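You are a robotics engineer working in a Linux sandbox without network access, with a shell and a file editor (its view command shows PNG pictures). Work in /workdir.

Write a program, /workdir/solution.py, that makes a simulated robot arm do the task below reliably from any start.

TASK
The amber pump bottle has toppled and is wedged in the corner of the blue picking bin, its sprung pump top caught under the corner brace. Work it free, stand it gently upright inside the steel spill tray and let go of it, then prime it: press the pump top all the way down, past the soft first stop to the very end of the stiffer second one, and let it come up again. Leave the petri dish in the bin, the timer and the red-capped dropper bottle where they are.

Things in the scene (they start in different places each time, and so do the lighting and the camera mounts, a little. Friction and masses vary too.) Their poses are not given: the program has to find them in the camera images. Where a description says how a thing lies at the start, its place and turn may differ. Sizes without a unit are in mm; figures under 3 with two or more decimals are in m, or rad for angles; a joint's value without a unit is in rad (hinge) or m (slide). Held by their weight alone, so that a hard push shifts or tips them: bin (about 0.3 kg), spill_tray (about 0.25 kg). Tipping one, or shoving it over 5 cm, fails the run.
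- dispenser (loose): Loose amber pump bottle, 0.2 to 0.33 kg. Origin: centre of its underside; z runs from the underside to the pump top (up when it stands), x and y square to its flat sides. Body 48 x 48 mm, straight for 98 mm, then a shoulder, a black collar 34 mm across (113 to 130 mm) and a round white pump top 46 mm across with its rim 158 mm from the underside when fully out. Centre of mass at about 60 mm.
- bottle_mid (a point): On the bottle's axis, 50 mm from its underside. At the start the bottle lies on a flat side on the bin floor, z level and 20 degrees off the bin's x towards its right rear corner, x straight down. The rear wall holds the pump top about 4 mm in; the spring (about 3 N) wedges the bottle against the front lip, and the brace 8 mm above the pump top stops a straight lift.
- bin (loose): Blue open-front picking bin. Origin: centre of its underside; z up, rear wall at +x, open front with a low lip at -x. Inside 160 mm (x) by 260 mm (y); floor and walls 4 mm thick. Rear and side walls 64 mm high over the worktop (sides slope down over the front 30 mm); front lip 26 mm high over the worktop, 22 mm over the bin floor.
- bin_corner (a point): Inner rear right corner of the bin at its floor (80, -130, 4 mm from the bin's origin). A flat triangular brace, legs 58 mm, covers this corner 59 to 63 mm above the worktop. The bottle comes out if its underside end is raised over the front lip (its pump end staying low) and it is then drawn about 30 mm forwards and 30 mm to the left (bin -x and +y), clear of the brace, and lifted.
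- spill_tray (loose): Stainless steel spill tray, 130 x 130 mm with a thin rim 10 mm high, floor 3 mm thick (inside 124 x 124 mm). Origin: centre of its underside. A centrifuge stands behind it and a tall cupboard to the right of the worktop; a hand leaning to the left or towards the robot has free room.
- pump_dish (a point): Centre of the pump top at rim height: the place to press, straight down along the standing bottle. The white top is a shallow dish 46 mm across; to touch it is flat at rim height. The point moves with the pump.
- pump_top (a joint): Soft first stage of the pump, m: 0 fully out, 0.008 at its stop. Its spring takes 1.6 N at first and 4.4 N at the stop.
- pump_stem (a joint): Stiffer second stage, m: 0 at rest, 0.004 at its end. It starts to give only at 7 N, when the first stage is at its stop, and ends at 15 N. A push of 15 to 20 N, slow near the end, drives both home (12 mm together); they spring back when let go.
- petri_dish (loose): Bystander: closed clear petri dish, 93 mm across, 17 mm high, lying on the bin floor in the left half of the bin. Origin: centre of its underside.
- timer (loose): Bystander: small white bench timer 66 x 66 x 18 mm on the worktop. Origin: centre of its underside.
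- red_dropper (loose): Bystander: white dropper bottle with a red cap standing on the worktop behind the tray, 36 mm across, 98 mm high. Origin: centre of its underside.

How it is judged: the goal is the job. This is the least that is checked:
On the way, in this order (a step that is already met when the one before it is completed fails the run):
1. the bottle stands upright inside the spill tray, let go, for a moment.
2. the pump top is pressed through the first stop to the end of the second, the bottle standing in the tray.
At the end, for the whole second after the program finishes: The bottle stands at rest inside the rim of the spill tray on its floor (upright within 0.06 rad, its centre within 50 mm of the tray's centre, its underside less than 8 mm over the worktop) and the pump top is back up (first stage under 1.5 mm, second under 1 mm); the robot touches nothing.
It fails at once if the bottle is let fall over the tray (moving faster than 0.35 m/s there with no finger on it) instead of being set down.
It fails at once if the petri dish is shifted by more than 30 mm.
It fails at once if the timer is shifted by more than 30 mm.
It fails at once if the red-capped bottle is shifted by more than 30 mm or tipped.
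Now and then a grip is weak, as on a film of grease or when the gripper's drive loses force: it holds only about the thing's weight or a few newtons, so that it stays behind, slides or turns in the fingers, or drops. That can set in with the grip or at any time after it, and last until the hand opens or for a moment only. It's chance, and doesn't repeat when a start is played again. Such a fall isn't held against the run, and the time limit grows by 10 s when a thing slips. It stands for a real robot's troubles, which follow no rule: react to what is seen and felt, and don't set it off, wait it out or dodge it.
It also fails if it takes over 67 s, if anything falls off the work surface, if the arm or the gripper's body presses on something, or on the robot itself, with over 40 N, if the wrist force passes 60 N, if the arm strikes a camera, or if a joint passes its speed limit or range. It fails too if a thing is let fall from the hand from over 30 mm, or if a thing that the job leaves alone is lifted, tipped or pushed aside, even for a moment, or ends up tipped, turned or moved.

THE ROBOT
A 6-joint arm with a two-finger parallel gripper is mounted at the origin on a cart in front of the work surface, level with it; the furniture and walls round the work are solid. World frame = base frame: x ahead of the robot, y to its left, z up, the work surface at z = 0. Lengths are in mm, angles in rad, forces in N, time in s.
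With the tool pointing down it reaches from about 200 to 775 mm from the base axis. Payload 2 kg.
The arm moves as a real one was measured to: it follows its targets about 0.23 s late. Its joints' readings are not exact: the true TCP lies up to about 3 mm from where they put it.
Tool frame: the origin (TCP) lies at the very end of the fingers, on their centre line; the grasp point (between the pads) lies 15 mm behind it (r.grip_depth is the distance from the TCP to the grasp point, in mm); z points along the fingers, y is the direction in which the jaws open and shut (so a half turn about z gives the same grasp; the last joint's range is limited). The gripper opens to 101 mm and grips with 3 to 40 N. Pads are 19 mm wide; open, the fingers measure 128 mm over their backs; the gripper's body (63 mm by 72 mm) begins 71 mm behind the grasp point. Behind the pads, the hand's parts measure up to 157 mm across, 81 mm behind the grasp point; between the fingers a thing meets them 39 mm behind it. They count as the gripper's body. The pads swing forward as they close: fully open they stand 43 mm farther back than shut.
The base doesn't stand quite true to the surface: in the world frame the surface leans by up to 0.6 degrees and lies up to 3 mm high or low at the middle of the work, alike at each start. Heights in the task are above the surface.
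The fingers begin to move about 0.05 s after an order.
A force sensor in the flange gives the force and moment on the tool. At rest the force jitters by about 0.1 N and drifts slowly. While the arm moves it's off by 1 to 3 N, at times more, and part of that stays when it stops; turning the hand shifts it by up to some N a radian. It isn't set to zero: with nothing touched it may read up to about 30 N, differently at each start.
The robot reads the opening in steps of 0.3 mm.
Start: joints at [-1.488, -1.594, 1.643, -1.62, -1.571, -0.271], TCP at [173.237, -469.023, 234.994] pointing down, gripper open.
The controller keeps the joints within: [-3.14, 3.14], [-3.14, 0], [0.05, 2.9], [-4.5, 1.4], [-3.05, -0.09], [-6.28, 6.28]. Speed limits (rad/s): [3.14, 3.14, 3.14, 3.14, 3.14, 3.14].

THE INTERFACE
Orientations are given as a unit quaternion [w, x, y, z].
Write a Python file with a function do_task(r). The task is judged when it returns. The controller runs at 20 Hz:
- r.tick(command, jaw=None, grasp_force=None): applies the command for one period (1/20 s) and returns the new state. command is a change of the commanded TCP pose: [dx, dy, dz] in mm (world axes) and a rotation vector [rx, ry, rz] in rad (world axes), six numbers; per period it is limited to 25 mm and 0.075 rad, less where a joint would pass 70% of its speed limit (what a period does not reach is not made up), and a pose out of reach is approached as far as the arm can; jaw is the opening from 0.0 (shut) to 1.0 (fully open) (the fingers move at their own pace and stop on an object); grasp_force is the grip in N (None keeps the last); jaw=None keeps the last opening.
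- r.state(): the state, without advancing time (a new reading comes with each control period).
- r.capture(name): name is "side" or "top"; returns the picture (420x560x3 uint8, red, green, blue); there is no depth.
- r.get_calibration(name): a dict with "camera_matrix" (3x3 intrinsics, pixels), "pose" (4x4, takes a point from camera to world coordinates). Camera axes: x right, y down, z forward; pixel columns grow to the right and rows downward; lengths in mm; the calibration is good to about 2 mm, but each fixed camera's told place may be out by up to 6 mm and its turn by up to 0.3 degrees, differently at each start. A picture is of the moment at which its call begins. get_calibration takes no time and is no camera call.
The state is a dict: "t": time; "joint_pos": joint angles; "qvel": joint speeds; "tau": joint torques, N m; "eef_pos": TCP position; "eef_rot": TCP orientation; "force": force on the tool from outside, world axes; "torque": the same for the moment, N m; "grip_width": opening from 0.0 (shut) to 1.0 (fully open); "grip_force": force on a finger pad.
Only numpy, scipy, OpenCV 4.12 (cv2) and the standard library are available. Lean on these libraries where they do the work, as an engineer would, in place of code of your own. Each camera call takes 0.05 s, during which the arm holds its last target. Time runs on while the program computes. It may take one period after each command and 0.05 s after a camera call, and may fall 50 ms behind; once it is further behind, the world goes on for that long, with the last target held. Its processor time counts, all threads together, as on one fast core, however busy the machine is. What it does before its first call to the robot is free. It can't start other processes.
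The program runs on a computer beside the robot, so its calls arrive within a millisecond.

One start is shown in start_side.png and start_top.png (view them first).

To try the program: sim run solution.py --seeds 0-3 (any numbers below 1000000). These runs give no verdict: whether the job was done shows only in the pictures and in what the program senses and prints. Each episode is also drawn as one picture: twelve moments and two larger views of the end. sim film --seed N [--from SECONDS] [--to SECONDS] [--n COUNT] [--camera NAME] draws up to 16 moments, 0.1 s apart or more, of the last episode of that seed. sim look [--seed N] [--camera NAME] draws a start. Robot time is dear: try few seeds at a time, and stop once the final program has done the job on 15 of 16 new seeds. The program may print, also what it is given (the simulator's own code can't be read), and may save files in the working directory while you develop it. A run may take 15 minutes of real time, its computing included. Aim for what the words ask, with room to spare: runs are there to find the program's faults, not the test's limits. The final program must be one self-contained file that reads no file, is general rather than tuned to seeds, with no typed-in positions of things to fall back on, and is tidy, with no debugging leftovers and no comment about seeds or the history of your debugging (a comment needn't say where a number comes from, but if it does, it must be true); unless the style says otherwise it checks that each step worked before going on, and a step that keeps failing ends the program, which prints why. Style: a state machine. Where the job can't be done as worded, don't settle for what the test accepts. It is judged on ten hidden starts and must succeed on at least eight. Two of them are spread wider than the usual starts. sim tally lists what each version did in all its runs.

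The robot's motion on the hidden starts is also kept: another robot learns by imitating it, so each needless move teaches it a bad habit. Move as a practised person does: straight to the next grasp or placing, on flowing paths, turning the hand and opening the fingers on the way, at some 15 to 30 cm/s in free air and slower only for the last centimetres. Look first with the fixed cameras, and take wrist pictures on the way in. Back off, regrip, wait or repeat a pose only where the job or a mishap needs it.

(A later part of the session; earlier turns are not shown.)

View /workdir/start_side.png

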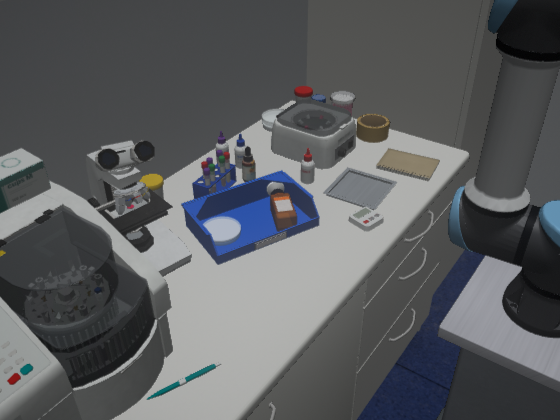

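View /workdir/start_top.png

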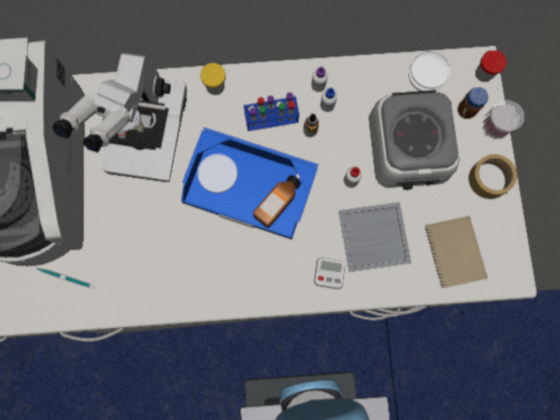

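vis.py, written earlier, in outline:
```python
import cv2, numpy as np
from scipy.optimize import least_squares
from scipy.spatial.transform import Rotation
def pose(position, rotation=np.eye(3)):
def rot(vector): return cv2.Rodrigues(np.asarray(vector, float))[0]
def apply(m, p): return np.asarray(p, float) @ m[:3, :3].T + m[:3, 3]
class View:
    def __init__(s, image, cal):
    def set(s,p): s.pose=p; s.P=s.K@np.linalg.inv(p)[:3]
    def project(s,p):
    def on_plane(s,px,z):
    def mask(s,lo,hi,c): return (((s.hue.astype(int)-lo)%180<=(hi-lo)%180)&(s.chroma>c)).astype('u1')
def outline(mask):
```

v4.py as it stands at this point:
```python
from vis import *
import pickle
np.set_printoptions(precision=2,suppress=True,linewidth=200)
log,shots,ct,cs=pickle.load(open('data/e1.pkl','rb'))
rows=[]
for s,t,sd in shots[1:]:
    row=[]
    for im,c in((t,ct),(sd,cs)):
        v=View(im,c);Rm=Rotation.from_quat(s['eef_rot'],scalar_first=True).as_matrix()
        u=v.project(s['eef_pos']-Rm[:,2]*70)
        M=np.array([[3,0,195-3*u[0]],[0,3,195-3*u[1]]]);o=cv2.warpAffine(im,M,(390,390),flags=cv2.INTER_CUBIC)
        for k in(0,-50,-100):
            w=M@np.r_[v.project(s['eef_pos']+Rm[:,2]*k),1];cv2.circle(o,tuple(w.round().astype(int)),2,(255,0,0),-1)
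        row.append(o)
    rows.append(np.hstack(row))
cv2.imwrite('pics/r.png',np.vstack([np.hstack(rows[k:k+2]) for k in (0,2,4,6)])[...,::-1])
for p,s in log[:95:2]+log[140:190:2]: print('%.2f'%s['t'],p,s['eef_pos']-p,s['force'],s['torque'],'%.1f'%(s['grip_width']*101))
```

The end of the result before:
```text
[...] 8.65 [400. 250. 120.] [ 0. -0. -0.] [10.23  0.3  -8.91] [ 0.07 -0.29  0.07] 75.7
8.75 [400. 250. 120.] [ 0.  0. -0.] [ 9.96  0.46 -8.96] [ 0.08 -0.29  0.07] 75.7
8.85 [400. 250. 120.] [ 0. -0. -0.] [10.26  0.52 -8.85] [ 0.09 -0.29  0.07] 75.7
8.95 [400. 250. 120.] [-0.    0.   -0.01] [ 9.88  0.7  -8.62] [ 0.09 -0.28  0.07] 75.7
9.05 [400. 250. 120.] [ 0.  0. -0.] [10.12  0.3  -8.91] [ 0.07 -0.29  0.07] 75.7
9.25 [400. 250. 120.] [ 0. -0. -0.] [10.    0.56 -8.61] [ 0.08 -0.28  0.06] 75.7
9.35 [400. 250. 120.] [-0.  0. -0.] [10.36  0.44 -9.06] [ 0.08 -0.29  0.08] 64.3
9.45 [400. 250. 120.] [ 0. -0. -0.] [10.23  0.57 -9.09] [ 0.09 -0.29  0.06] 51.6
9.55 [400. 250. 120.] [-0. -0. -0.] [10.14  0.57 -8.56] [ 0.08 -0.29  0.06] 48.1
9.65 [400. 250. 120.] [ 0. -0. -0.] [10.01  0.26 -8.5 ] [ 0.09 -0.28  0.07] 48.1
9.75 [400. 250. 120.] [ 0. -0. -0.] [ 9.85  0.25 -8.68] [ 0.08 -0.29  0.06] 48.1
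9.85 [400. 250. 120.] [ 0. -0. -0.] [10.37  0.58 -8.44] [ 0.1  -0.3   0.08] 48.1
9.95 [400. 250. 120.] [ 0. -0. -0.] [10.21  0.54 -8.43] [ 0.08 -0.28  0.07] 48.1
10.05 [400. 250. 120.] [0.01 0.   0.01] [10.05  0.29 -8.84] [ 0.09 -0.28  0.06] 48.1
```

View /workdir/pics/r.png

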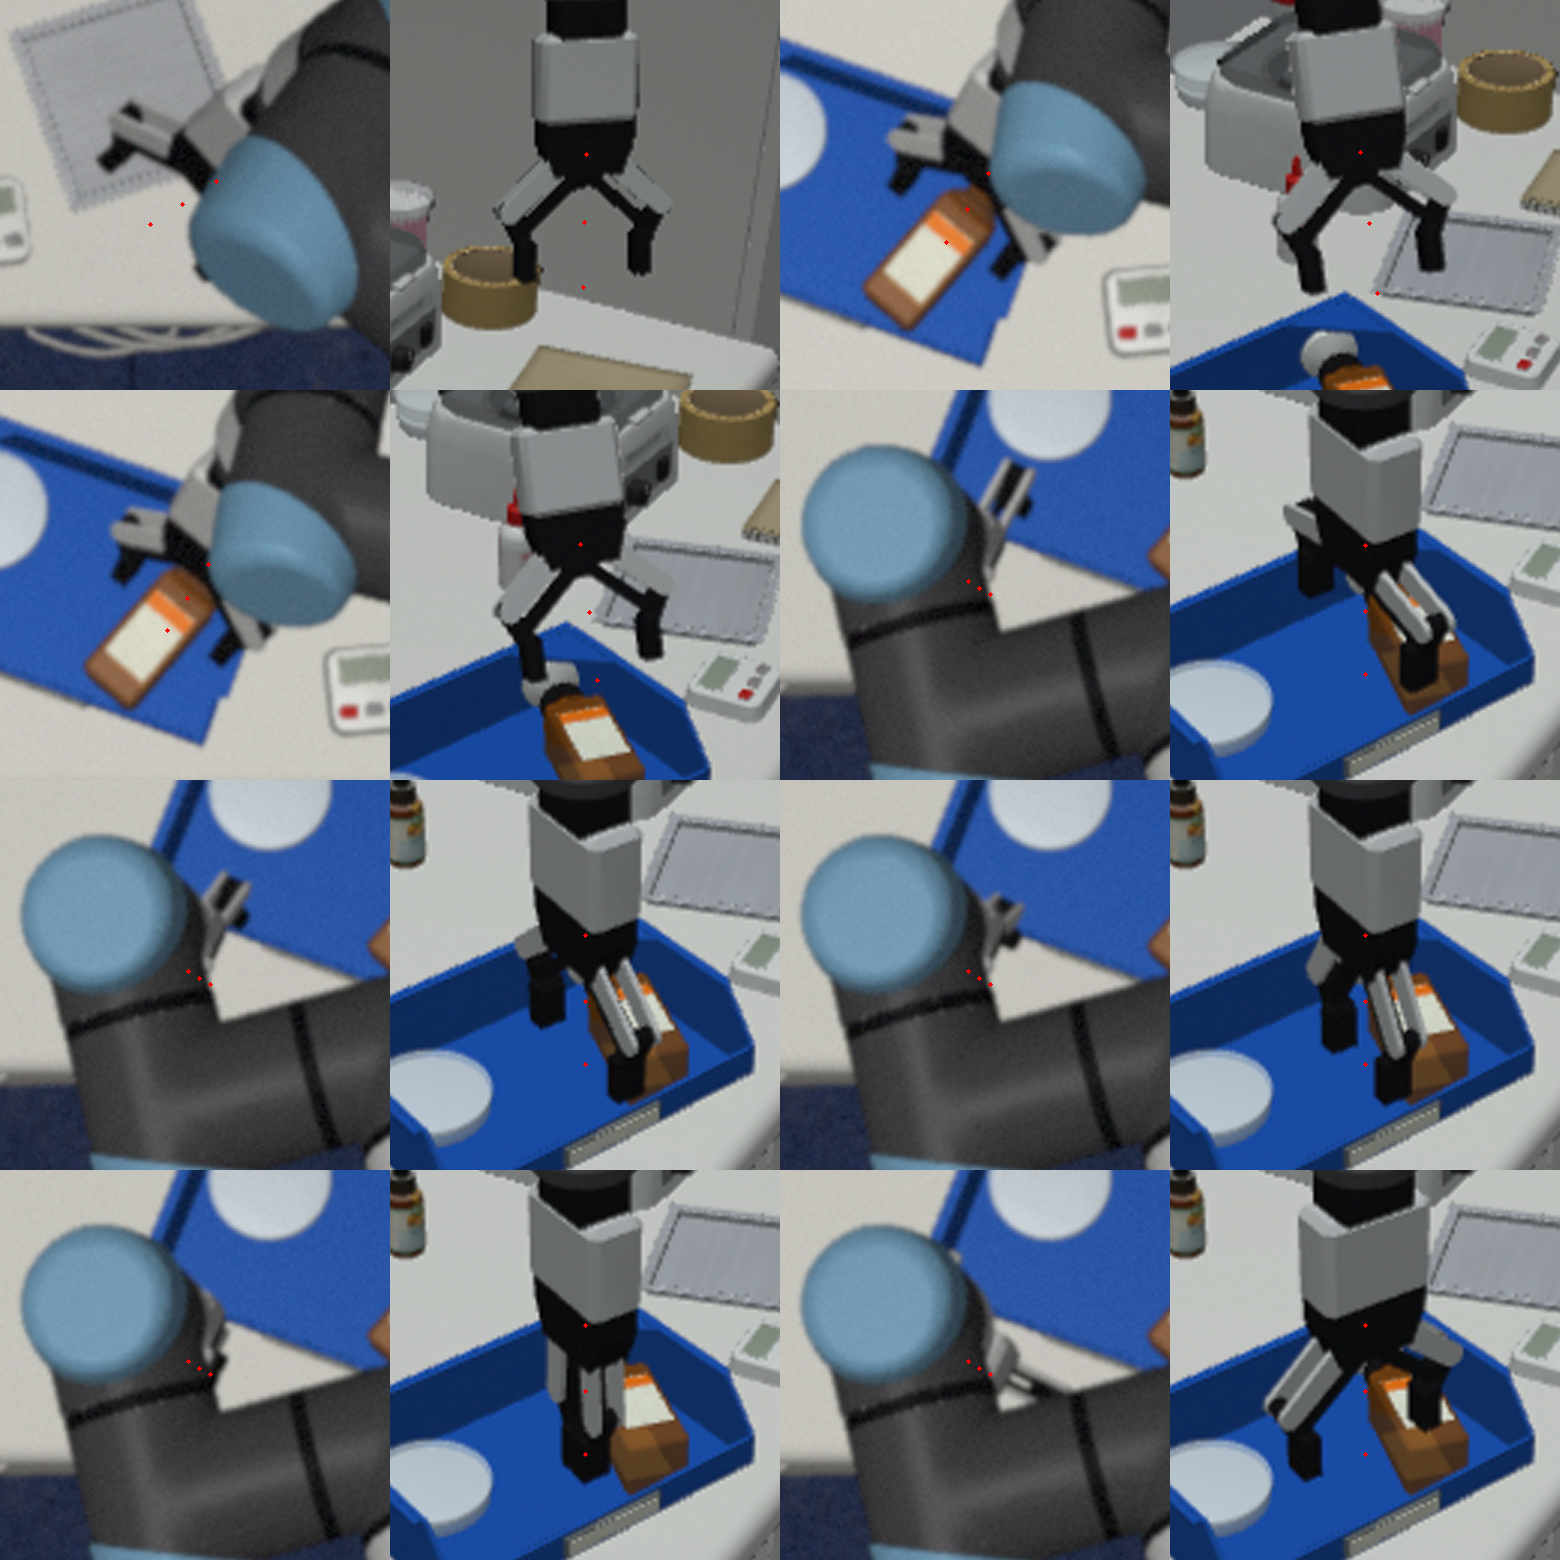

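```bash
cd /workdir; cat > t2.py <<'E'
from vis import *
import pickle
np.set_printoptions(precision=2,suppress=True,linewidth=200)
def binm(p):
    f,fr,xs,th,lip,xf=p
    return np.array([[x,y*s,z] for s in(1,-1) for x,y,z in [(-xf,134,0),(84,134,0),(-xf,134,lip),(xs,134+f,64),(84+fr,134+f,64),(84+fr,134+f,64-th),(xs,134+f,64-th)]])
T=lambda x:pose([x[0],x[1],0],rot([0,0,x[2]]))
p0=[5,4,-54,3,26,84];D=[]
for i in range(24):
    d=pickle.load(open(f'data/s{i}.pkl','rb'))
    vs=[View(d[n],d[n+'_cal']) for n in('top','side')]
    t=vs[0]
    m=t.mask(100,122,45)
    n,l,st,c=cv2.connectedComponentsWithStats(m)
    ok=[k for k in range(1,n) if t.on_plane(c[k],30)[0]>350]
    k=max(ok,key=lambda k:st[k,4]); o=outline((l==k).astype('u1'))
    w=t.on_plane(o,40)[:,:2]; (cx,cy),(a,b),an=cv2.minAreaRect(w.astype('f4'))
    yaw=np.radians(((an if a<b else an+90)+90)%180-90)
    s=vs[1];m=s.mask(100,122,25)
    roi=np.zeros_like(m);cv2.fillConvexPoly(roi,cv2.convexHull(s.project(apply(T([cx,cy,yaw]),binm(p0))).astype('i4')),1);roi=cv2.dilate(roi,np.ones((21,21)))
    n,l,st,c=cv2.connectedComponentsWithStats(m*roi);o2=outline((l==1+st[1:,4].argmax()).astype('u1'))
    D+= [(t,o,[cx,cy,yaw]),(s,o2,[cx,cy,yaw])]
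p=np.array(p0+[.3,.3],float);X=[np.array(d[2]) for d in D]
for it in range(6):
    for j,(v,o,_) in enumerate(D):
        X[j]=least_squares(lambda x:gap(o,v.project(apply(T(x),binm(p[:6]))))+p[6+j%2],X[j],loss='cauchy',f_scale=.7,x_scale=[1,1,.01]).x
    f=least_squares(lambda p:np.concatenate([gap(o,v.project(apply(T(X[j]),binm(p[:6]))))+p[6+j%2] for j,(v,o,_) in enumerate(D)]+[(p[:6]-p0)*2]),p,loss='cauchy',f_scale=.7);p=f.x
    print(p,np.median(abs(f.fun)))
dd=np.array(X[1::2])-X[0::2];print(dd.mean(0),dd.std(0),len(D[0][1]))
ims=[]
for j in (1,3,7,13,21,35):
    v,o,_=D[j];u=v.project(apply(T(X[j]),binm(p[:6])));c=u.mean(0)-[85,60]
    im=cv2.warpAffine(v.image,np.array([[4,0,-4*c[0]],[0,4,-4*c[1]]]),(680,480),flags=cv2.INTER_NEAREST)
    cv2.polylines(im,[cv2.convexHull(((u-c)*4).astype('i4'))],1,(255,0,0))
    for q in o: cv2.circle(im,tuple(((q-c)*4).astype(int)),1,(0,255,0),-1)
    ims.append(im)
cv2.imwrite('pics/r.png',np.vstack([np.hstack(ims[k:k+2]) for k in (0,2,4)])[...,::-1])
E
python3 t2.py
```

View /workdir/pics/r.png

```text
[  5.59   4.41 -47.53   2.76  28.26  84.31   0.84   0.68] 0.27648563107229196
[  6.07   4.87 -47.78   2.71  29.15  84.72   1.04   0.84] 0.2709698827957556
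[  6.41   5.18 -47.98   0.01  29.93  85.     1.17   0.93] 0.2685791289852615
[  6.41   5.18 -47.98   0.01  29.93  85.     1.17   0.93] 0.26867289966874464
[  6.6    5.36 -48.08   0.    30.11  85.15   1.25   0.98] 0.26674334176908143
[  6.65   5.41 -48.11  -0.01  30.14  85.19   1.27   1.  ] 0.26712402085156794
[ 0.48 -0.13 -0.  ] [7.71 5.87 0.  ] 358
```

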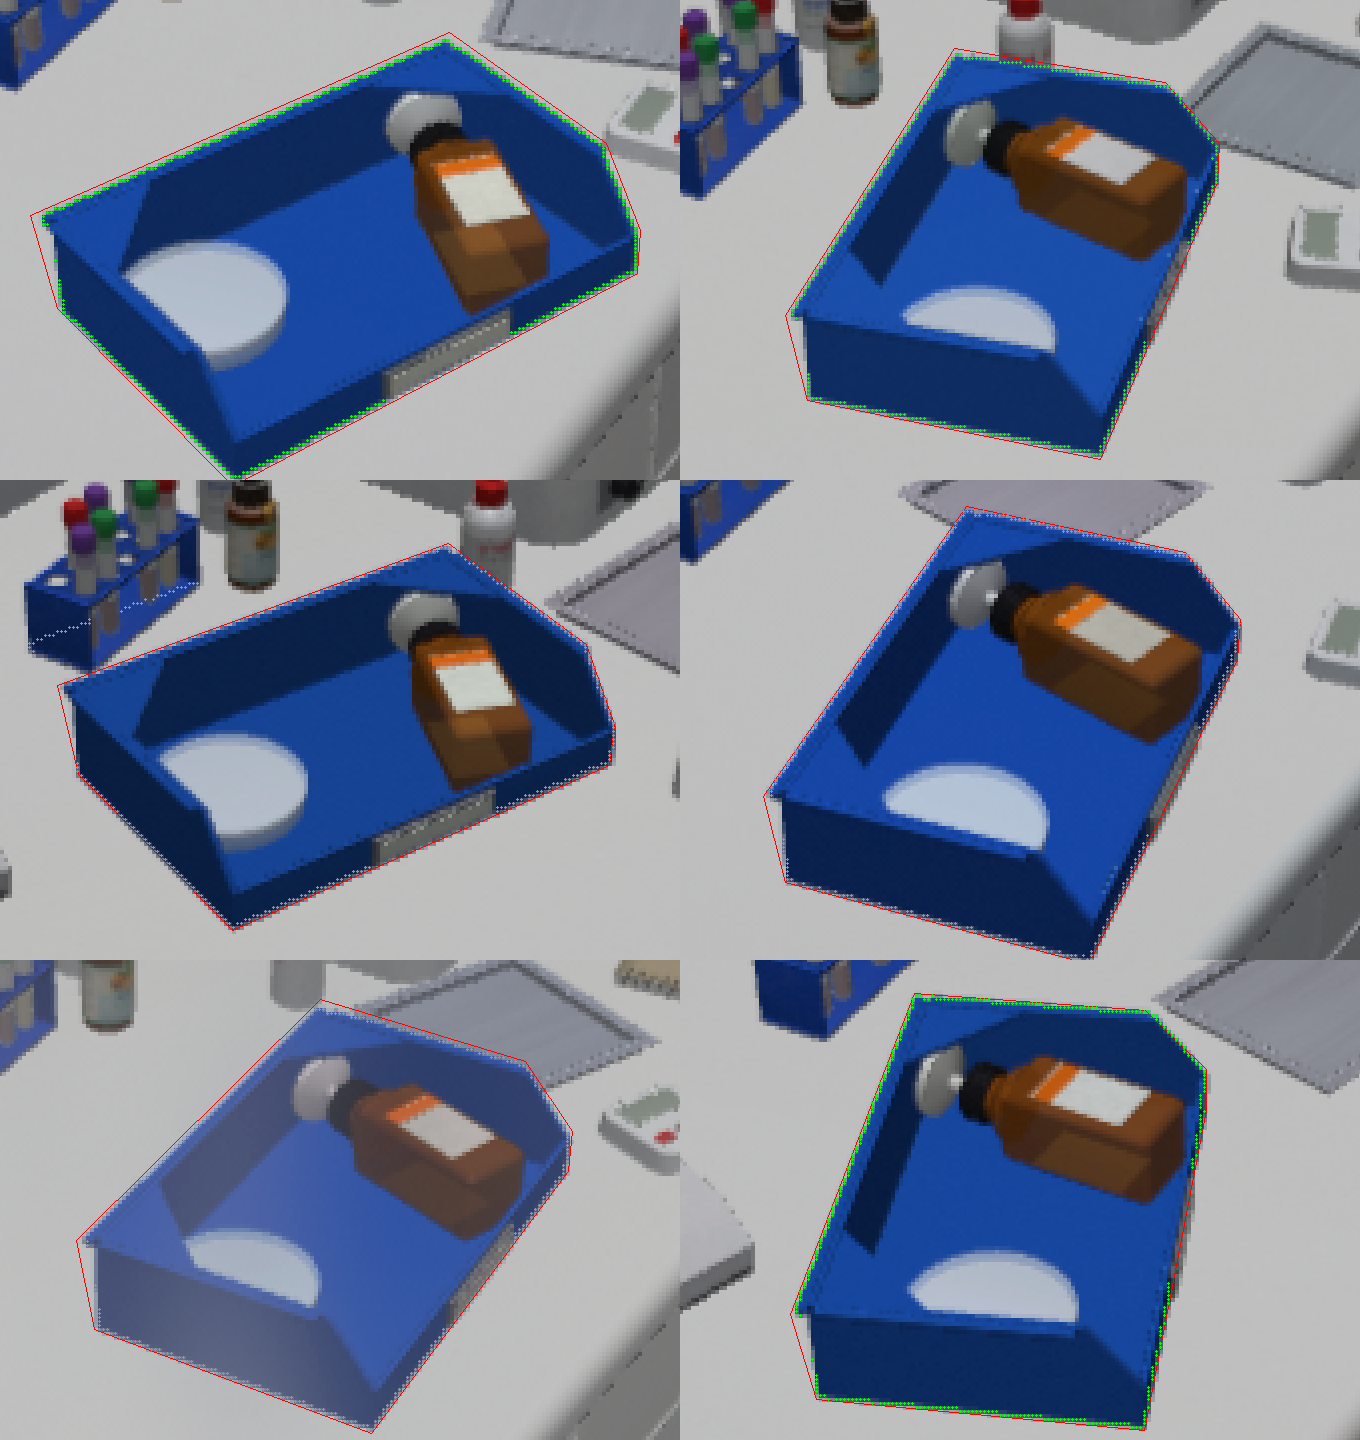

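```bash
cd /workdir; cat > solution.py <<'E'
"""Free the pump bottle from the bin, stand it in the spill tray and prime it.

Lengths are in mm, angles in rad, forces in N; poses are 4x4 matrices in the world frame.
"""
from collections import deque
from itertools import product

import cv2
import numpy as np
from scipy.optimize import least_squares
from scipy.spatial.transform import Rotation

cv2.setNumThreads(1)

PERIOD = 0.05
DEG = np.pi / 180
X, Y, Z = np.eye(3)

FREE_SPEED, CARRY_SPEED, NEAR_SPEED, TOUCH_SPEED = 290.0, 230.0, 110.0, 12.0
TURN_SPEED = 1.15
JAW_RANGE, JAW_CLEAR, GRIP_FORCE = 101.0, 64.0, 40.0
PRESS_FORCE = 18.0

BOTTLE_WIDTH, BOTTLE_HEIGHT = 48.0, 158.0
BIN_FLOOR, TRAY_FLOOR = 4.0, 3.0


# ---------------------------------------------------------------- geometry

def rot(vector):
    return cv2.Rodrigues(np.asarray(vector, float))[0]


def pose(position=(0, 0, 0), rotation=np.eye(3)):
    matrix = np.eye(4)
    matrix[:3, :3], matrix[:3, 3] = rotation, position
    return matrix


def planar(x, y, yaw, z=0.0):
    return pose((x, y, z), rot(Z * yaw))


def turn_about(point, vector):
    return pose(point, rot(vector)) @ pose(-np.asarray(point, float))


def apply(matrix, points):
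    return np.asarray(points, float) @ matrix[:3, :3].T + matrix[:3, 3]


def difference(start, end):
    """Translation and rotation vector, in world axes, that take one pose to another."""
    return end[:3, 3] - start[:3, 3], Rotation.from_matrix(end[:3, :3] @ start[:3, :3].T).as_rotvec()


def moved(start, shift, turn):
    return pose(start[:3, 3] + shift, rot(turn) @ start[:3, :3])


def between(start, end, share):
    shift, turn = difference(start, end)
    return moved(start, shift * share, turn * share)


def grid(*axes):
    return np.array(list(product(*axes)), float)


def ring(radius, z):
    angles = np.arange(12) * np.pi / 6
    return np.c_[radius * np.cos(angles), radius * np.sin(angles), np.full(12, z)]


def wrap(angle):
    return (angle + np.pi) % (2 * np.pi) - np.pi


# ---------------------------------------------------------------- shapes

BIN_SHAPE = np.vstack([grid((-84, 84), (-134, 134), (0, 26)), grid((-49, 88), (-139, 139), (64,))])
BOTTLE_BODY = np.vstack([grid((-24, 24), (-20, 20), (0, 98)), grid((-20, 20), (-24, 24), (0, 98)), ring(14, 113)])
BOTTLE_HEAD = np.vstack([ring(17, 114), ring(23, 148), ring(23, BOTTLE_HEIGHT)])
BOTTLE_SHAPE = np.vstack([BOTTLE_BODY, BOTTLE_HEAD, grid((-24, 24), (-24, 24), (25, 50, 75))])
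LYING = rot(Y * np.pi / 2)


def setback(opening):
    """How far behind the TCP the swinging fingers end at this opening."""
    return 55.0 * (0.998 - np.sqrt(1 - (0.058 + opening / 110.0) ** 2))


def fingertips(opening, length=30.0):
    end, half = -setback(opening), opening / 2
    return [grid((-9.5, 9.5), (side * half, side * (half + 13.5)), (end, end - length)) for side in (1, -1)]


def hand_parts(opening):
    """Convex parts of the hand in the tool frame: fingertips, finger links and body."""
    end, half = -setback(opening), opening / 2
    links = [np.vstack([grid((-13, 13), (side * half, side * (half + 20)), (end - 38,)),
                        grid((-13, 13), (side * (half + 28),), (end - 52,)),
                        grid((-13, 13), (0, side * 30), (-90,))]) for side in (1, -1)]
    body = grid((-32, 0, 32), (-36, 0, 36), (-86, -110, -140, -180, -235))
    return fingertips(opening, 38.0) + links + [body]


def arm_layout(hand):
    """Joint angles, and the shoulder, elbow and wrist centres, of the elbow-up UR5e at a TCP pose."""
    axis = hand[:3, 2]
    wrist2 = hand[:3, 3] - 333.0 * axis
    base = np.arctan2(wrist2[1], wrist2[0]) - np.arcsin(133.3 / max(np.hypot(*wrist2[:2]), 134.0))
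    out, left = np.array([np.cos(base), np.sin(base), 0]), np.array([-np.sin(base), np.cos(base), 0])
    link = np.cross(axis, left)
    link /= np.linalg.norm(link)
    shoulder, wrist1 = 162.5 * Z, wrist2 - 99.7 * link - 133.3 * left
    ahead, up = (wrist1 - shoulder) @ out, wrist1[2] - shoulder[2]
    bend = np.arccos(np.clip((ahead ** 2 + up ** 2 - 425.0 ** 2 - 392.2 ** 2) / (2 * 425.0 * 392.2), -1, 1))
    lift = -np.arctan2(up, ahead) - np.arctan2(392.2 * np.sin(bend), 425.0 + 392.2 * np.cos(bend))
    pitch = -np.arctan2(link[2], link @ out) - np.pi / 2 - lift - bend
    roll = np.arctan2(hand[:3, 1] @ link, hand[:3, 0] @ link)
    joints = np.array([base, lift, bend, pitch, -np.arccos(axis @ left), roll])
    return joints, [shoulder, shoulder + 425.0 * (out * np.cos(lift) - Z * np.sin(lift)), wrist1, wrist2]


def reachable(hand):
    """Whether the arm takes this pose well inside its joint ranges, neither stretched nor folded up."""
    joints, (_, _, wrist1, wrist2) = arm_layout(hand)
    return (0.35 < joints[2] < 2.6 and -4.3 < joints[3] < 1.2 and -2.8 < joints[4] < -0.35
            and np.hypot(*wrist2[:2]) > 250 and wrist1[2] > 130)


# ---------------------------------------------------------------- vision

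class Camera:
    """A pinhole camera, with a pixel offset that takes up the error of its told pose."""

    def __init__(self, calibration):
        self.centre = calibration["pose"][:3, 3]
        self.matrix = calibration["camera_matrix"] @ np.linalg.inv(calibration["pose"])[:3]
        self.offset = np.zeros(2)
        self.gains = None       # white balance, taken from the worktop in the first picture
        self.clutter = None     # amber pixels that are not the bottle

    def project(self, points):
        scaled = np.asarray(points, float) @ self.matrix[:, :3].T + self.matrix[:, 3]
        return scaled[..., :2] / scaled[..., 2:] + self.offset

    def on_plane(self, pixels, z):
        pixels = np.asarray(pixels, float) - self.offset
        rays = np.concatenate([pixels, np.ones_like(pixels[..., :1])], -1) @ np.linalg.inv(self.matrix[:, :3]).T
        return self.centre + rays * (z - self.centre[2]) / rays[..., 2:]


def triangulate(cameras, pixels, spreads, guess, height_spread):
    def errors(point):
        seen = [(c.project(point) - p) / s for c, p, s in zip(cameras, pixels, spreads)]
        return np.r_[np.concatenate(seen), (point[2] - guess[2]) / height_spread]
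    return least_squares(errors, guess, method="lm").x


class View:
    """A white-balanced picture, with the hand's pose and opening at that moment."""

    def __init__(self, camera, picture, hand, opening):
        self.camera, self.hand, self.opening = camera, hand, opening
        if camera.gains is None:
            middle = picture[130:290, 140:420].reshape(-1, 3)[::7]
            darkest = middle.min(axis=1)
            camera.gains = 190.0 / np.median(middle[darkest >= np.median(darkest)], axis=0)
        self.image = cv2.transform(picture, np.diag(camera.gains))
        self.hue, _, self.value = cv2.split(cv2.cvtColor(self.image, cv2.COLOR_RGB2HSV))
        red, green, blue = cv2.split(self.image)
        self.chroma = self.value - cv2.min(cv2.min(red, green), blue)

    def colour(self, hue_from, hue_to, chroma):
        in_range = (self.hue.astype(np.int16) - hue_from) % 180 <= hue_to - hue_from
        return (in_range & (self.chroma > chroma)).astype(np.uint8)

    def blue(self):
        return self.colour(100, 124, 30)

    def amber(self):
        mask = self.colour(2, 17, 18)
        return mask if self.camera.clutter is None else mask & ~self.camera.clutter

    def silhouette(self, parts, margin=0):
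        mask = np.zeros_like(self.value)
        for part in parts:
            cv2.fillConvexPoly(mask, cv2.convexHull(self.camera.project(part).round().astype(np.int32)), 1)
        return cv2.dilate(mask, np.ones((2 * margin + 1,) * 2, np.uint8))

    def behind_robot(self):
        """Mask of the pixels that the hand, the wrist and the forearm may cover."""
        _, (_, elbow, wrist1, wrist2) = arm_layout(self.hand)
        ball = np.vstack([ring(48, 35), ring(60, 0), ring(48, -35)])
        chain = [elbow, wrist1, wrist2, apply(self.hand, -250 * Z)]
        limbs = [np.vstack([a + ball, b + ball]) for a, b in zip(chain, chain[1:])]
        return self.silhouette([apply(self.hand, part) for part in hand_parts(self.opening)] + limbs, 2)


def blobs(mask, min_area):
    """(mask, centre) of each connected region, largest first."""
    _, labels, stats, centres = cv2.connectedComponentsWithStats(mask)
    order = 1 + np.argsort(-stats[1:, cv2.CC_STAT_AREA])
    return [((labels == k).astype(np.uint8), centres[k]) for k in order if stats[k, cv2.CC_STAT_AREA] >= min_area]


def contour(mask):
    found = cv2.findContours(mask, cv2.RETR_EXTERNAL, cv2.CHAIN_APPROX_NONE)[0]
    return np.vstack(found)[:, 0].astype(float) if found else np.zeros((0, 2))


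def outside(pixels, corners):
    """Signed distance of pixels from the convex hull of the corners."""
    hull = corners[cv2.convexHull(corners.astype(np.float32), returnPoints=False)[:, 0]]
    edges = np.roll(hull, -1, axis=0) - hull
    normals = edges[:, ::-1] * (1, -1) / (np.hypot(*edges.T)[:, None] + 1e-9)
    return (pixels @ normals.T - (normals * hull).sum(axis=1)).max(axis=1)


def fit_outline(outlines, shape, place, start, spread, inset):
    """Fit the parameters of place() so that the projected shape runs along the (camera, pixels) outlines.

    The colour masks end `inset` pixels inside the true edge. Returns the parameters and the misfits.
    """
    start, spread = np.asarray(start, float), np.asarray(spread, float)

    def errors(step):
        points = apply(place(start + step * spread), shape)
        return np.concatenate([outside(pixels, c.project(points)) + inset for c, pixels in outlines] + [step])

    fit = least_squares(errors, np.zeros(len(start)), loss="cauchy", f_scale=0.8, ftol=1e-3, max_nfev=15)
    return start + fit.x * spread, fit.fun[:-len(start)]


def fit_bin(view, start):
    """Refine the bin's (x, y, yaw) in one view; None if the blue outline is not there."""
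    edge = contour(view.blue())
    for reach in (10.0, 4.0, 2.0):
        corners = view.camera.project(apply(planar(*start), BIN_SHAPE))
        near = edge[np.abs(outside(edge, corners)) < reach]
        if len(near) < 100:
            return None
        start, _ = fit_outline([(view.camera, near)], BIN_SHAPE, lambda p: planar(*p), start, (30, 30, 0.2), 0.4)
    return start


def find_bin(top):
    """The bin's (x, y, yaw) from the top view: the blue rectangle of its size, open towards the robot."""
    for mask, _ in blobs(top.colour(100, 124, 60), 2000):
        edge = top.camera.on_plane(contour(mask), 45.0)[:, :2]
        (x, y), (depth, width), angle = cv2.minAreaRect(edge.astype(np.float32))
        if depth > width:
            depth, width, angle = width, depth, angle + 90
        if 150 < depth < 250 and 250 < width < 330:
            return fit_bin(top, (x, y, wrap(2 * angle * DEG) / 2))
    return None


def bottle_outline(view, region):
    """Pixels of the amber body's convex outline within a region, except where the robot may hide it."""
    mask = view.amber() & region
    pieces = [piece for piece, _ in blobs(mask, 12)]
    if not pieces:
        return np.zeros((0, 2))
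    edge = contour(np.bitwise_or.reduce(pieces))
    edge = edge[outside(edge, edge) > -1.0]
    columns, rows = edge.astype(int).T
    return edge[view.behind_robot()[rows, columns] == 0]


def find_tray(top, surface):
    """The tray's (x, y, yaw): the neutral-grey square that is darker than the worktop on all four sides."""
    cell, size, half = 3.0, 300, 24
    centre = top.camera.on_plane(np.array(top.value.shape[::-1]) / 2, surface)
    grey = top.image.astype(np.float32)
    grey = cv2.merge([grey[..., 0], np.minimum(top.chroma, 60).astype(np.float32)])
    best = (3.0, None)
    for yaw in np.arange(0, 90, 5) * DEG:
        to_world = planar(*centre[:2], yaw, surface + 10) @ np.array(
            [[cell, 0, -cell * size / 2], [0, cell, -cell * size / 2], [0, 0, 0], [0, 0, 1]])
        warp = np.array([[1, 0, top.camera.offset[0]], [0, 1, top.camera.offset[1]], [0, 0, 1]]) @ top.camera.matrix
        red, chroma = cv2.split(cv2.warpPerspective(grey, warp @ to_world, (size, size),
                                                    flags=cv2.INTER_LINEAR | cv2.WARP_INVERSE_MAP))
        sides = []
        for axis, sign in product((0, 1), (1, -1)):
            step = np.clip(np.roll(red, -sign, axis) - np.roll(red, sign, axis), -25, 25)
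            along = cv2.blur(step, (2 * half - 5, 1) if axis == 0 else (1, 2 * half - 5))
            sides.append(np.roll(along, -sign * half, axis))
        score = (np.min(sides, axis=0) + np.mean(sides, axis=0)) / 2
        score -= np.maximum(cv2.blur(chroma, (2 * half - 5,) * 2) - 25, 0)
        _, peak, _, (column, row) = cv2.minMaxLoc(score)
        if peak > best[0]:
            best = (peak, np.r_[(to_world @ (column, row, 1))[:2], yaw])
    return best[1]


def find_red_caps(top, side, surface):
    """Where red caps stand at about the dropper's height, confirmed by the side view."""
    red_in_side = cv2.dilate(side.colour(-8, 3, 45), np.ones((11, 11), np.uint8))
    caps = []
    for _, centre in blobs(top.colour(-8, 3, 50), 25):
        point = top.camera.on_plane(centre, surface + 80)
        column, row = np.clip(side.camera.project(point), 0, np.array(red_in_side.shape[::-1]) - 1).astype(int)
        if red_in_side[row, column]:
            caps.append(point[:2])
    return caps


def finger_offset(view):
    """Pixel shift from the projected to the seen black fingertips, and how well they match."""
    zoom, reach = 4, 11
    tips = [view.camera.project(apply(view.hand, tip)) for tip in fingertips(view.opening, 24.0)]
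    links = [view.camera.project(apply(view.hand, tip - 20 * Z)) for tip in fingertips(view.opening, 24.0)]
    corner = np.vstack(tips).min(axis=0) - 4
    size = ((np.vstack(tips).max(axis=0) + 4 - corner) * zoom).astype(int)

    def drawn(parts):
        mask = np.zeros(size[::-1], np.uint8)
        for part in parts:
            cv2.fillConvexPoly(mask, cv2.convexHull(((part - corner) * zoom * 8).astype(np.int32)), 1, shift=3)
        return mask

    inner, disc = drawn(tips), cv2.getStructuringElement(cv2.MORPH_ELLIPSE, (4 * zoom + 1,) * 2)
    around = cv2.dilate(inner, disc) & ~inner & ~cv2.dilate(drawn(links), disc) & 1
    template = (around / max(around.sum(), 1) - inner / inner.sum()).astype(np.float32)
    crop = cv2.warpAffine(view.value, np.c_[zoom * np.eye(2), -zoom * (corner - reach)],
                          tuple(size + 2 * reach * zoom), borderMode=cv2.BORDER_REPLICATE)
    light = np.clip((crop.astype(np.float32) - np.float32(np.percentile(crop, 2)) - 10) / 70, 0, 1)
    _, peak, _, at = cv2.minMaxLoc(cv2.matchTemplate(light, template, cv2.TM_CCORR))
    return np.array(at) / zoom - reach, peak
E
cat > t3.py <<'E'
from solution import *
import pickle,time
np.set_printoptions(precision=2,suppress=True,linewidth=200)
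def hp(s): return pose(s['eef_pos'],Rotation.from_quat(s['eef_rot'],scalar_first=True).as_matrix())
ims=[]
for i in range(24):
    d=pickle.load(open(f'data/s{i}.pkl','rb'))
    t0=time.time()
    t,s=[View(Camera(d[n+'_cal']),d[n],hp(d['s']),101) for n in('top','side')]
    b=find_bin(t);b2=fit_bin(s,b);t1=time.time();tr=find_tray(t,0);t2=time.time();caps=find_red_caps(t,s,0)
    o=[]
    for v,bb in((t,b),(s,b2)):
        B=planar(*bb);ol=bottle_outline(v,v.silhouette([apply(B,BIN_SHAPE)]))
        x,f=fit_outline([(v.camera,ol)],BOTTLE_BODY,lambda p:B@planar(*p,28)@pose(rotation=LYING),(-72,-50,-.35),(20,20,.2),0.9)
        o.append(np.r_[x*[1,1,57.3],np.median(f),np.mean(abs(f)<1)])
    print(i,b*[1,1,57.3],(b2-b)*[1,1,57.3],*o,tr*[1,1,57.3],len(caps),'%.2f %.2f %.2f'%(t1-t0,t2-t1,time.time()-t2))
    im=t.image.copy()
    cv2.polylines(im,[cv2.convexHull(t.camera.project(apply(planar(*tr,10),grid((-72,72),(-72,72),(0,)))).round().astype('i4'))],1,(255,0,0))
    for c in caps: cv2.circle(im,tuple(t.camera.project(np.r_[c,80]).astype(int)),9,(0,255,0))
    ims.append(im[50:320,180:500])
cv2.imwrite('pics/r.png',np.vstack([np.hstack(ims[k:k+6]) for k in range(0,24,6)])[...,::-1])
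log,shots,ct,cs=pickle.load(open('data/e1.pkl','rb'))
cams=[Camera(ct),Camera(cs)]
for st,a,b in shots:
    vs=[View(c,im,hp(st),st['grip_width']*101) for c,im in zip(cams,(a,b))]
    print([finger_offset(v) for v in vs],arm_layout(hp(st))[0]-st['joint_pos'])
E
python3 t3.py
```

View /workdir/pics/r.png

```text
0 [503.27 155.83 -20.26] [-10.72   8.86   0.34] [-71.2  -54.36 -19.28  -0.58   0.82] [-65.7  -53.44 -22.99  -0.64   0.61] [ 514.12 -177.45   15.  ] 4 0.02 0.04 0.01
1 [558.22  77.92  15.19] [  2.75 -11.75  -0.1 ] [-69.94 -53.16 -21.63  -0.51   0.86] [-68.86 -53.51 -21.15  -0.16   0.93] [ 500.04 -175.61    0.  ] 4 0.02 0.04 0.01
2 [598.47  94.01 -17.11] [-1.58  8.33 -0.22] [-70.95 -55.37 -19.06  -0.64   0.71] [-69.48 -52.18 -22.19  -0.44   0.77] [ 536.5  -163.35   45.  ] 4 0.02 0.03 0.01
3 [596.51  79.97 -18.12] [ 3.65 -3.65 -0.29] [-71.24 -54.69 -19.37  -0.51   0.81] [-67.31 -54.21 -22.41  -0.42   0.74] [ 515.53 -196.18   85.01] 4 0.02 0.04 0.01
4 [520.63 188.24 -17.29] [ 4.43 -4.59  0.35] [-70.9  -54.38 -18.94  -0.73   0.72] [-73.77 -49.43 -22.95  -0.61   0.55] [ 518.7  -149.88   40.  ] 4 0.02 0.04 0.01
5 [525.98 239.58   3.77] [ 0.26 -2.77  0.27] [-71.03 -56.18 -17.87  -0.69   0.62] [-71.45 -52.14 -21.38  -0.34   0.71] [631.39 -78.08  75.01] 4 0.02 0.04 0.01
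6 [502.95 144.72  14.28] [ 4.49 -3.48 -0.47] [-69.46 -55.65 -19.27  -0.76   0.65] [-69.54 -52.92 -21.79  -0.06   0.87] [635.9  -84.7   85.01] 4 0.02 0.04 0.01
7 [583.42 170.76 -21.13] [ 0.87  3.25 -0.46] [-71.22 -55.19 -18.12  -0.66   0.65] [-70.89 -51.22 -22.33  -0.79   0.57] [ 523.43 -128.44   10.  ] 4 0.02 0.04 0.01
8 [590.67 163.67  15.37] [ 0.73 -8.02 -0.01] [-70.4  -56.   -19.51  -0.52   0.75] [-74.3  -51.4  -20.68  -0.24   0.72] [518.97 -79.64  70.01] 4 0.02 0.04 0.01
9 [502.46  85.9   15.49] [-6.38  4.67  0.75] [-70.75 -53.56 -20.29  -0.46   0.87] [-76.22 -47.43 -19.09  -0.37   0.74] [ 538.08 -183.32   85.01] 4 0.02 0.04 0.01
10 [510.63  75.7    5.77] [-1.25  5.19  0.19] [-69.93 -55.42 -18.83  -0.77   0.68] [-66.46 -54.05 -19.77  -0.31   0.77] [ 546.09 -178.56   70.01] 4 0.02 0.04 0.01
11 [533.74 180.77 -32.93] [19.9  -1.89 -0.01] [-70.68 -52.9  -20.51  -0.78   0.67] [-73.26 -51.61 -22.1   -0.3    0.79] [ 420.73 -163.72   10.  ] 4 0.02 0.04 0.01
12 [487.58 246.76   4.81] [ 4.51 -5.68  0.37] [-71.02 -55.22 -18.82  -0.75   0.65] [-69.25 -53.69 -22.05  -0.2    0.85] [ 526.6  -180.33    5.  ] 4 0.02 0.04 0.01
13 [614.64  61.96  -7.37] [-13.69  -5.81  -0.09] [-71.93 -56.76 -17.55  -0.96   0.51] [-67.86 -53.38 -22.62  -0.39   0.73] [ 471.2  -168.15   75.01] 4 0.02 0.04 0.01
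14 [551.35 191.73   6.48] [ 5.48 -7.49 -0.  ] [-70.87 -55.8  -18.64  -0.63   0.72] [-68.56 -53.06 -22.29  -0.18   0.84] [ 498.8  -172.27   75.01] 4 0.02 0.04 0.01
15 [600.37  54.7  -11.04] [-6.97  3.44  0.  ] [-74.27 -55.94 -17.24  -1.     0.5 ] [-72.69 -51.15 -21.9   -0.47   0.67] [ 516.3  -165.1    75.01] 4 0.02 0.04 0.01
16 [580.98  13.45 -25.34] [11.71 -1.71 -0.12] [-70.78 -55.29 -19.11  -0.55   0.84] [-68.93 -52.24 -23.18  -0.43   0.68] [ 417.88 -196.49   85.01] 4 0.02 0.04 0.01
17 [559.43 191.88  26.08] [  6.48 -11.52   0.21] [-67.6  -54.86 -21.38  -0.76   0.7 ] [-70.45 -54.58 -20.92  -0.12   0.92] [543.58 -92.13  80.01] 4 0.02 0.04 0.01
18 [576.85 130.4   -0.61] [-1.77 -0.76 -0.  ] [-70.48 -56.2  -17.91  -0.65   0.69] [-68.62 -52.78 -22.3   -0.34   0.8 ] [ 487.72 -180.95   85.01] 4 0.02 0.04 0.01
19 [488.55 254.87  -4.89] [ 4.47 -7.4  -0.08] [-70.06 -50.87 -20.8   -0.63   0.58] [-68.46 -53.15 -22.72  -0.39   0.77] [ 508.29 -158.35   70.01] 4 0.02 0.04 0.01
20 [582.7  228.44  -5.21] [ 9.52 -0.75 -0.  ] [-71.11 -55.42 -19.42  -0.56   0.8 ] [-68.99 -53.25 -22.52  -0.32   0.8 ] [ 520.38 -128.48   85.01] 4 0.02 0.04 0.01
21 [577.72  74.34  -8.8 ] [-13.02  -3.69   0.5 ] [-70.35 -55.86 -18.91  -0.79   0.64] [-68.1  -50.66 -24.    -0.31   0.7 ] [ 480.54 -152.07   75.01] 4 0.02 0.03 0.01
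22 [566.69  19.21  -8.61] [-2.64  2.8  -0.04] [-70.49 -54.16 -20.8   -0.61   0.81] [-74.7  -50.   -21.59  -0.15   0.69] [ 421.86 -222.59    5.  ] 4 0.02 0.05 0.01
23 [596.2  251.46   6.17] [-5.72  7.48  0.53] [-70.91 -55.54 -18.44  -0.71   0.63] [-68.41 -53.56 -21.77  -0.42   0.76] [ 501.53 -192.42    0.  ] 4 0.02 0.05 0.01
[(array([-11.  ,   1.75]), 0.010389810428023338), (array([-1. ,  3.5]), 0.38549143075942993)] [ 0.    0.   -0.    0.   -0.    0.54]
[(array([-0.75, -2.  ]), 0.31277337670326233), (array([-0.5,  4. ]), 0.8171784281730652)] [ 0.    0.   -0.   -0.    0.   -0.31]
[(array([-0.5, -2.5]), 0.6868700981140137), (array([-0.5 ,  3.75]), 0.8360850811004639)] [ 0.    0.   -0.   -0.    0.   -0.82]
[(array([-0.5, -2.5]), 0.6738449335098267), (array([-0.5 ,  3.75]), 0.8367615938186646)] [ 0.    0.   -0.   -0.    0.   -0.82]
[(array([-10.75,  11.  ]), 0.31512293219566345), (array([0.  , 4.75]), 0.8264832496643066)] [ 0.    0.   -0.    0.    0.   -4.55]
[(array([  9.75, -11.  ]), 0.2823086678981781), (array([0.25, 4.25]), 0.8506082892417908)] [ 0.    0.   -0.    0.   -0.   -4.56]
[(array([  4.5, -10.5]), 0.3577709197998047), (array([0.25, 4.  ]), 0.8413704037666321)] [ 0.    0.   -0.    0.    0.   -4.56]
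[(array([-1.25, -0.75]), 0.6526311635971069), (array([0.25, 4.  ]), 0.817374050617218)] [ 0.    0.   -0.    0.   -0.   -4.56]
[(array([-0.25, -4.  ]), 0.06034516170620918), (array([0.25, 4.  ]), 0.85992431640625)] [ 0.    0.   -0.    0.    0.   -1.42]
```

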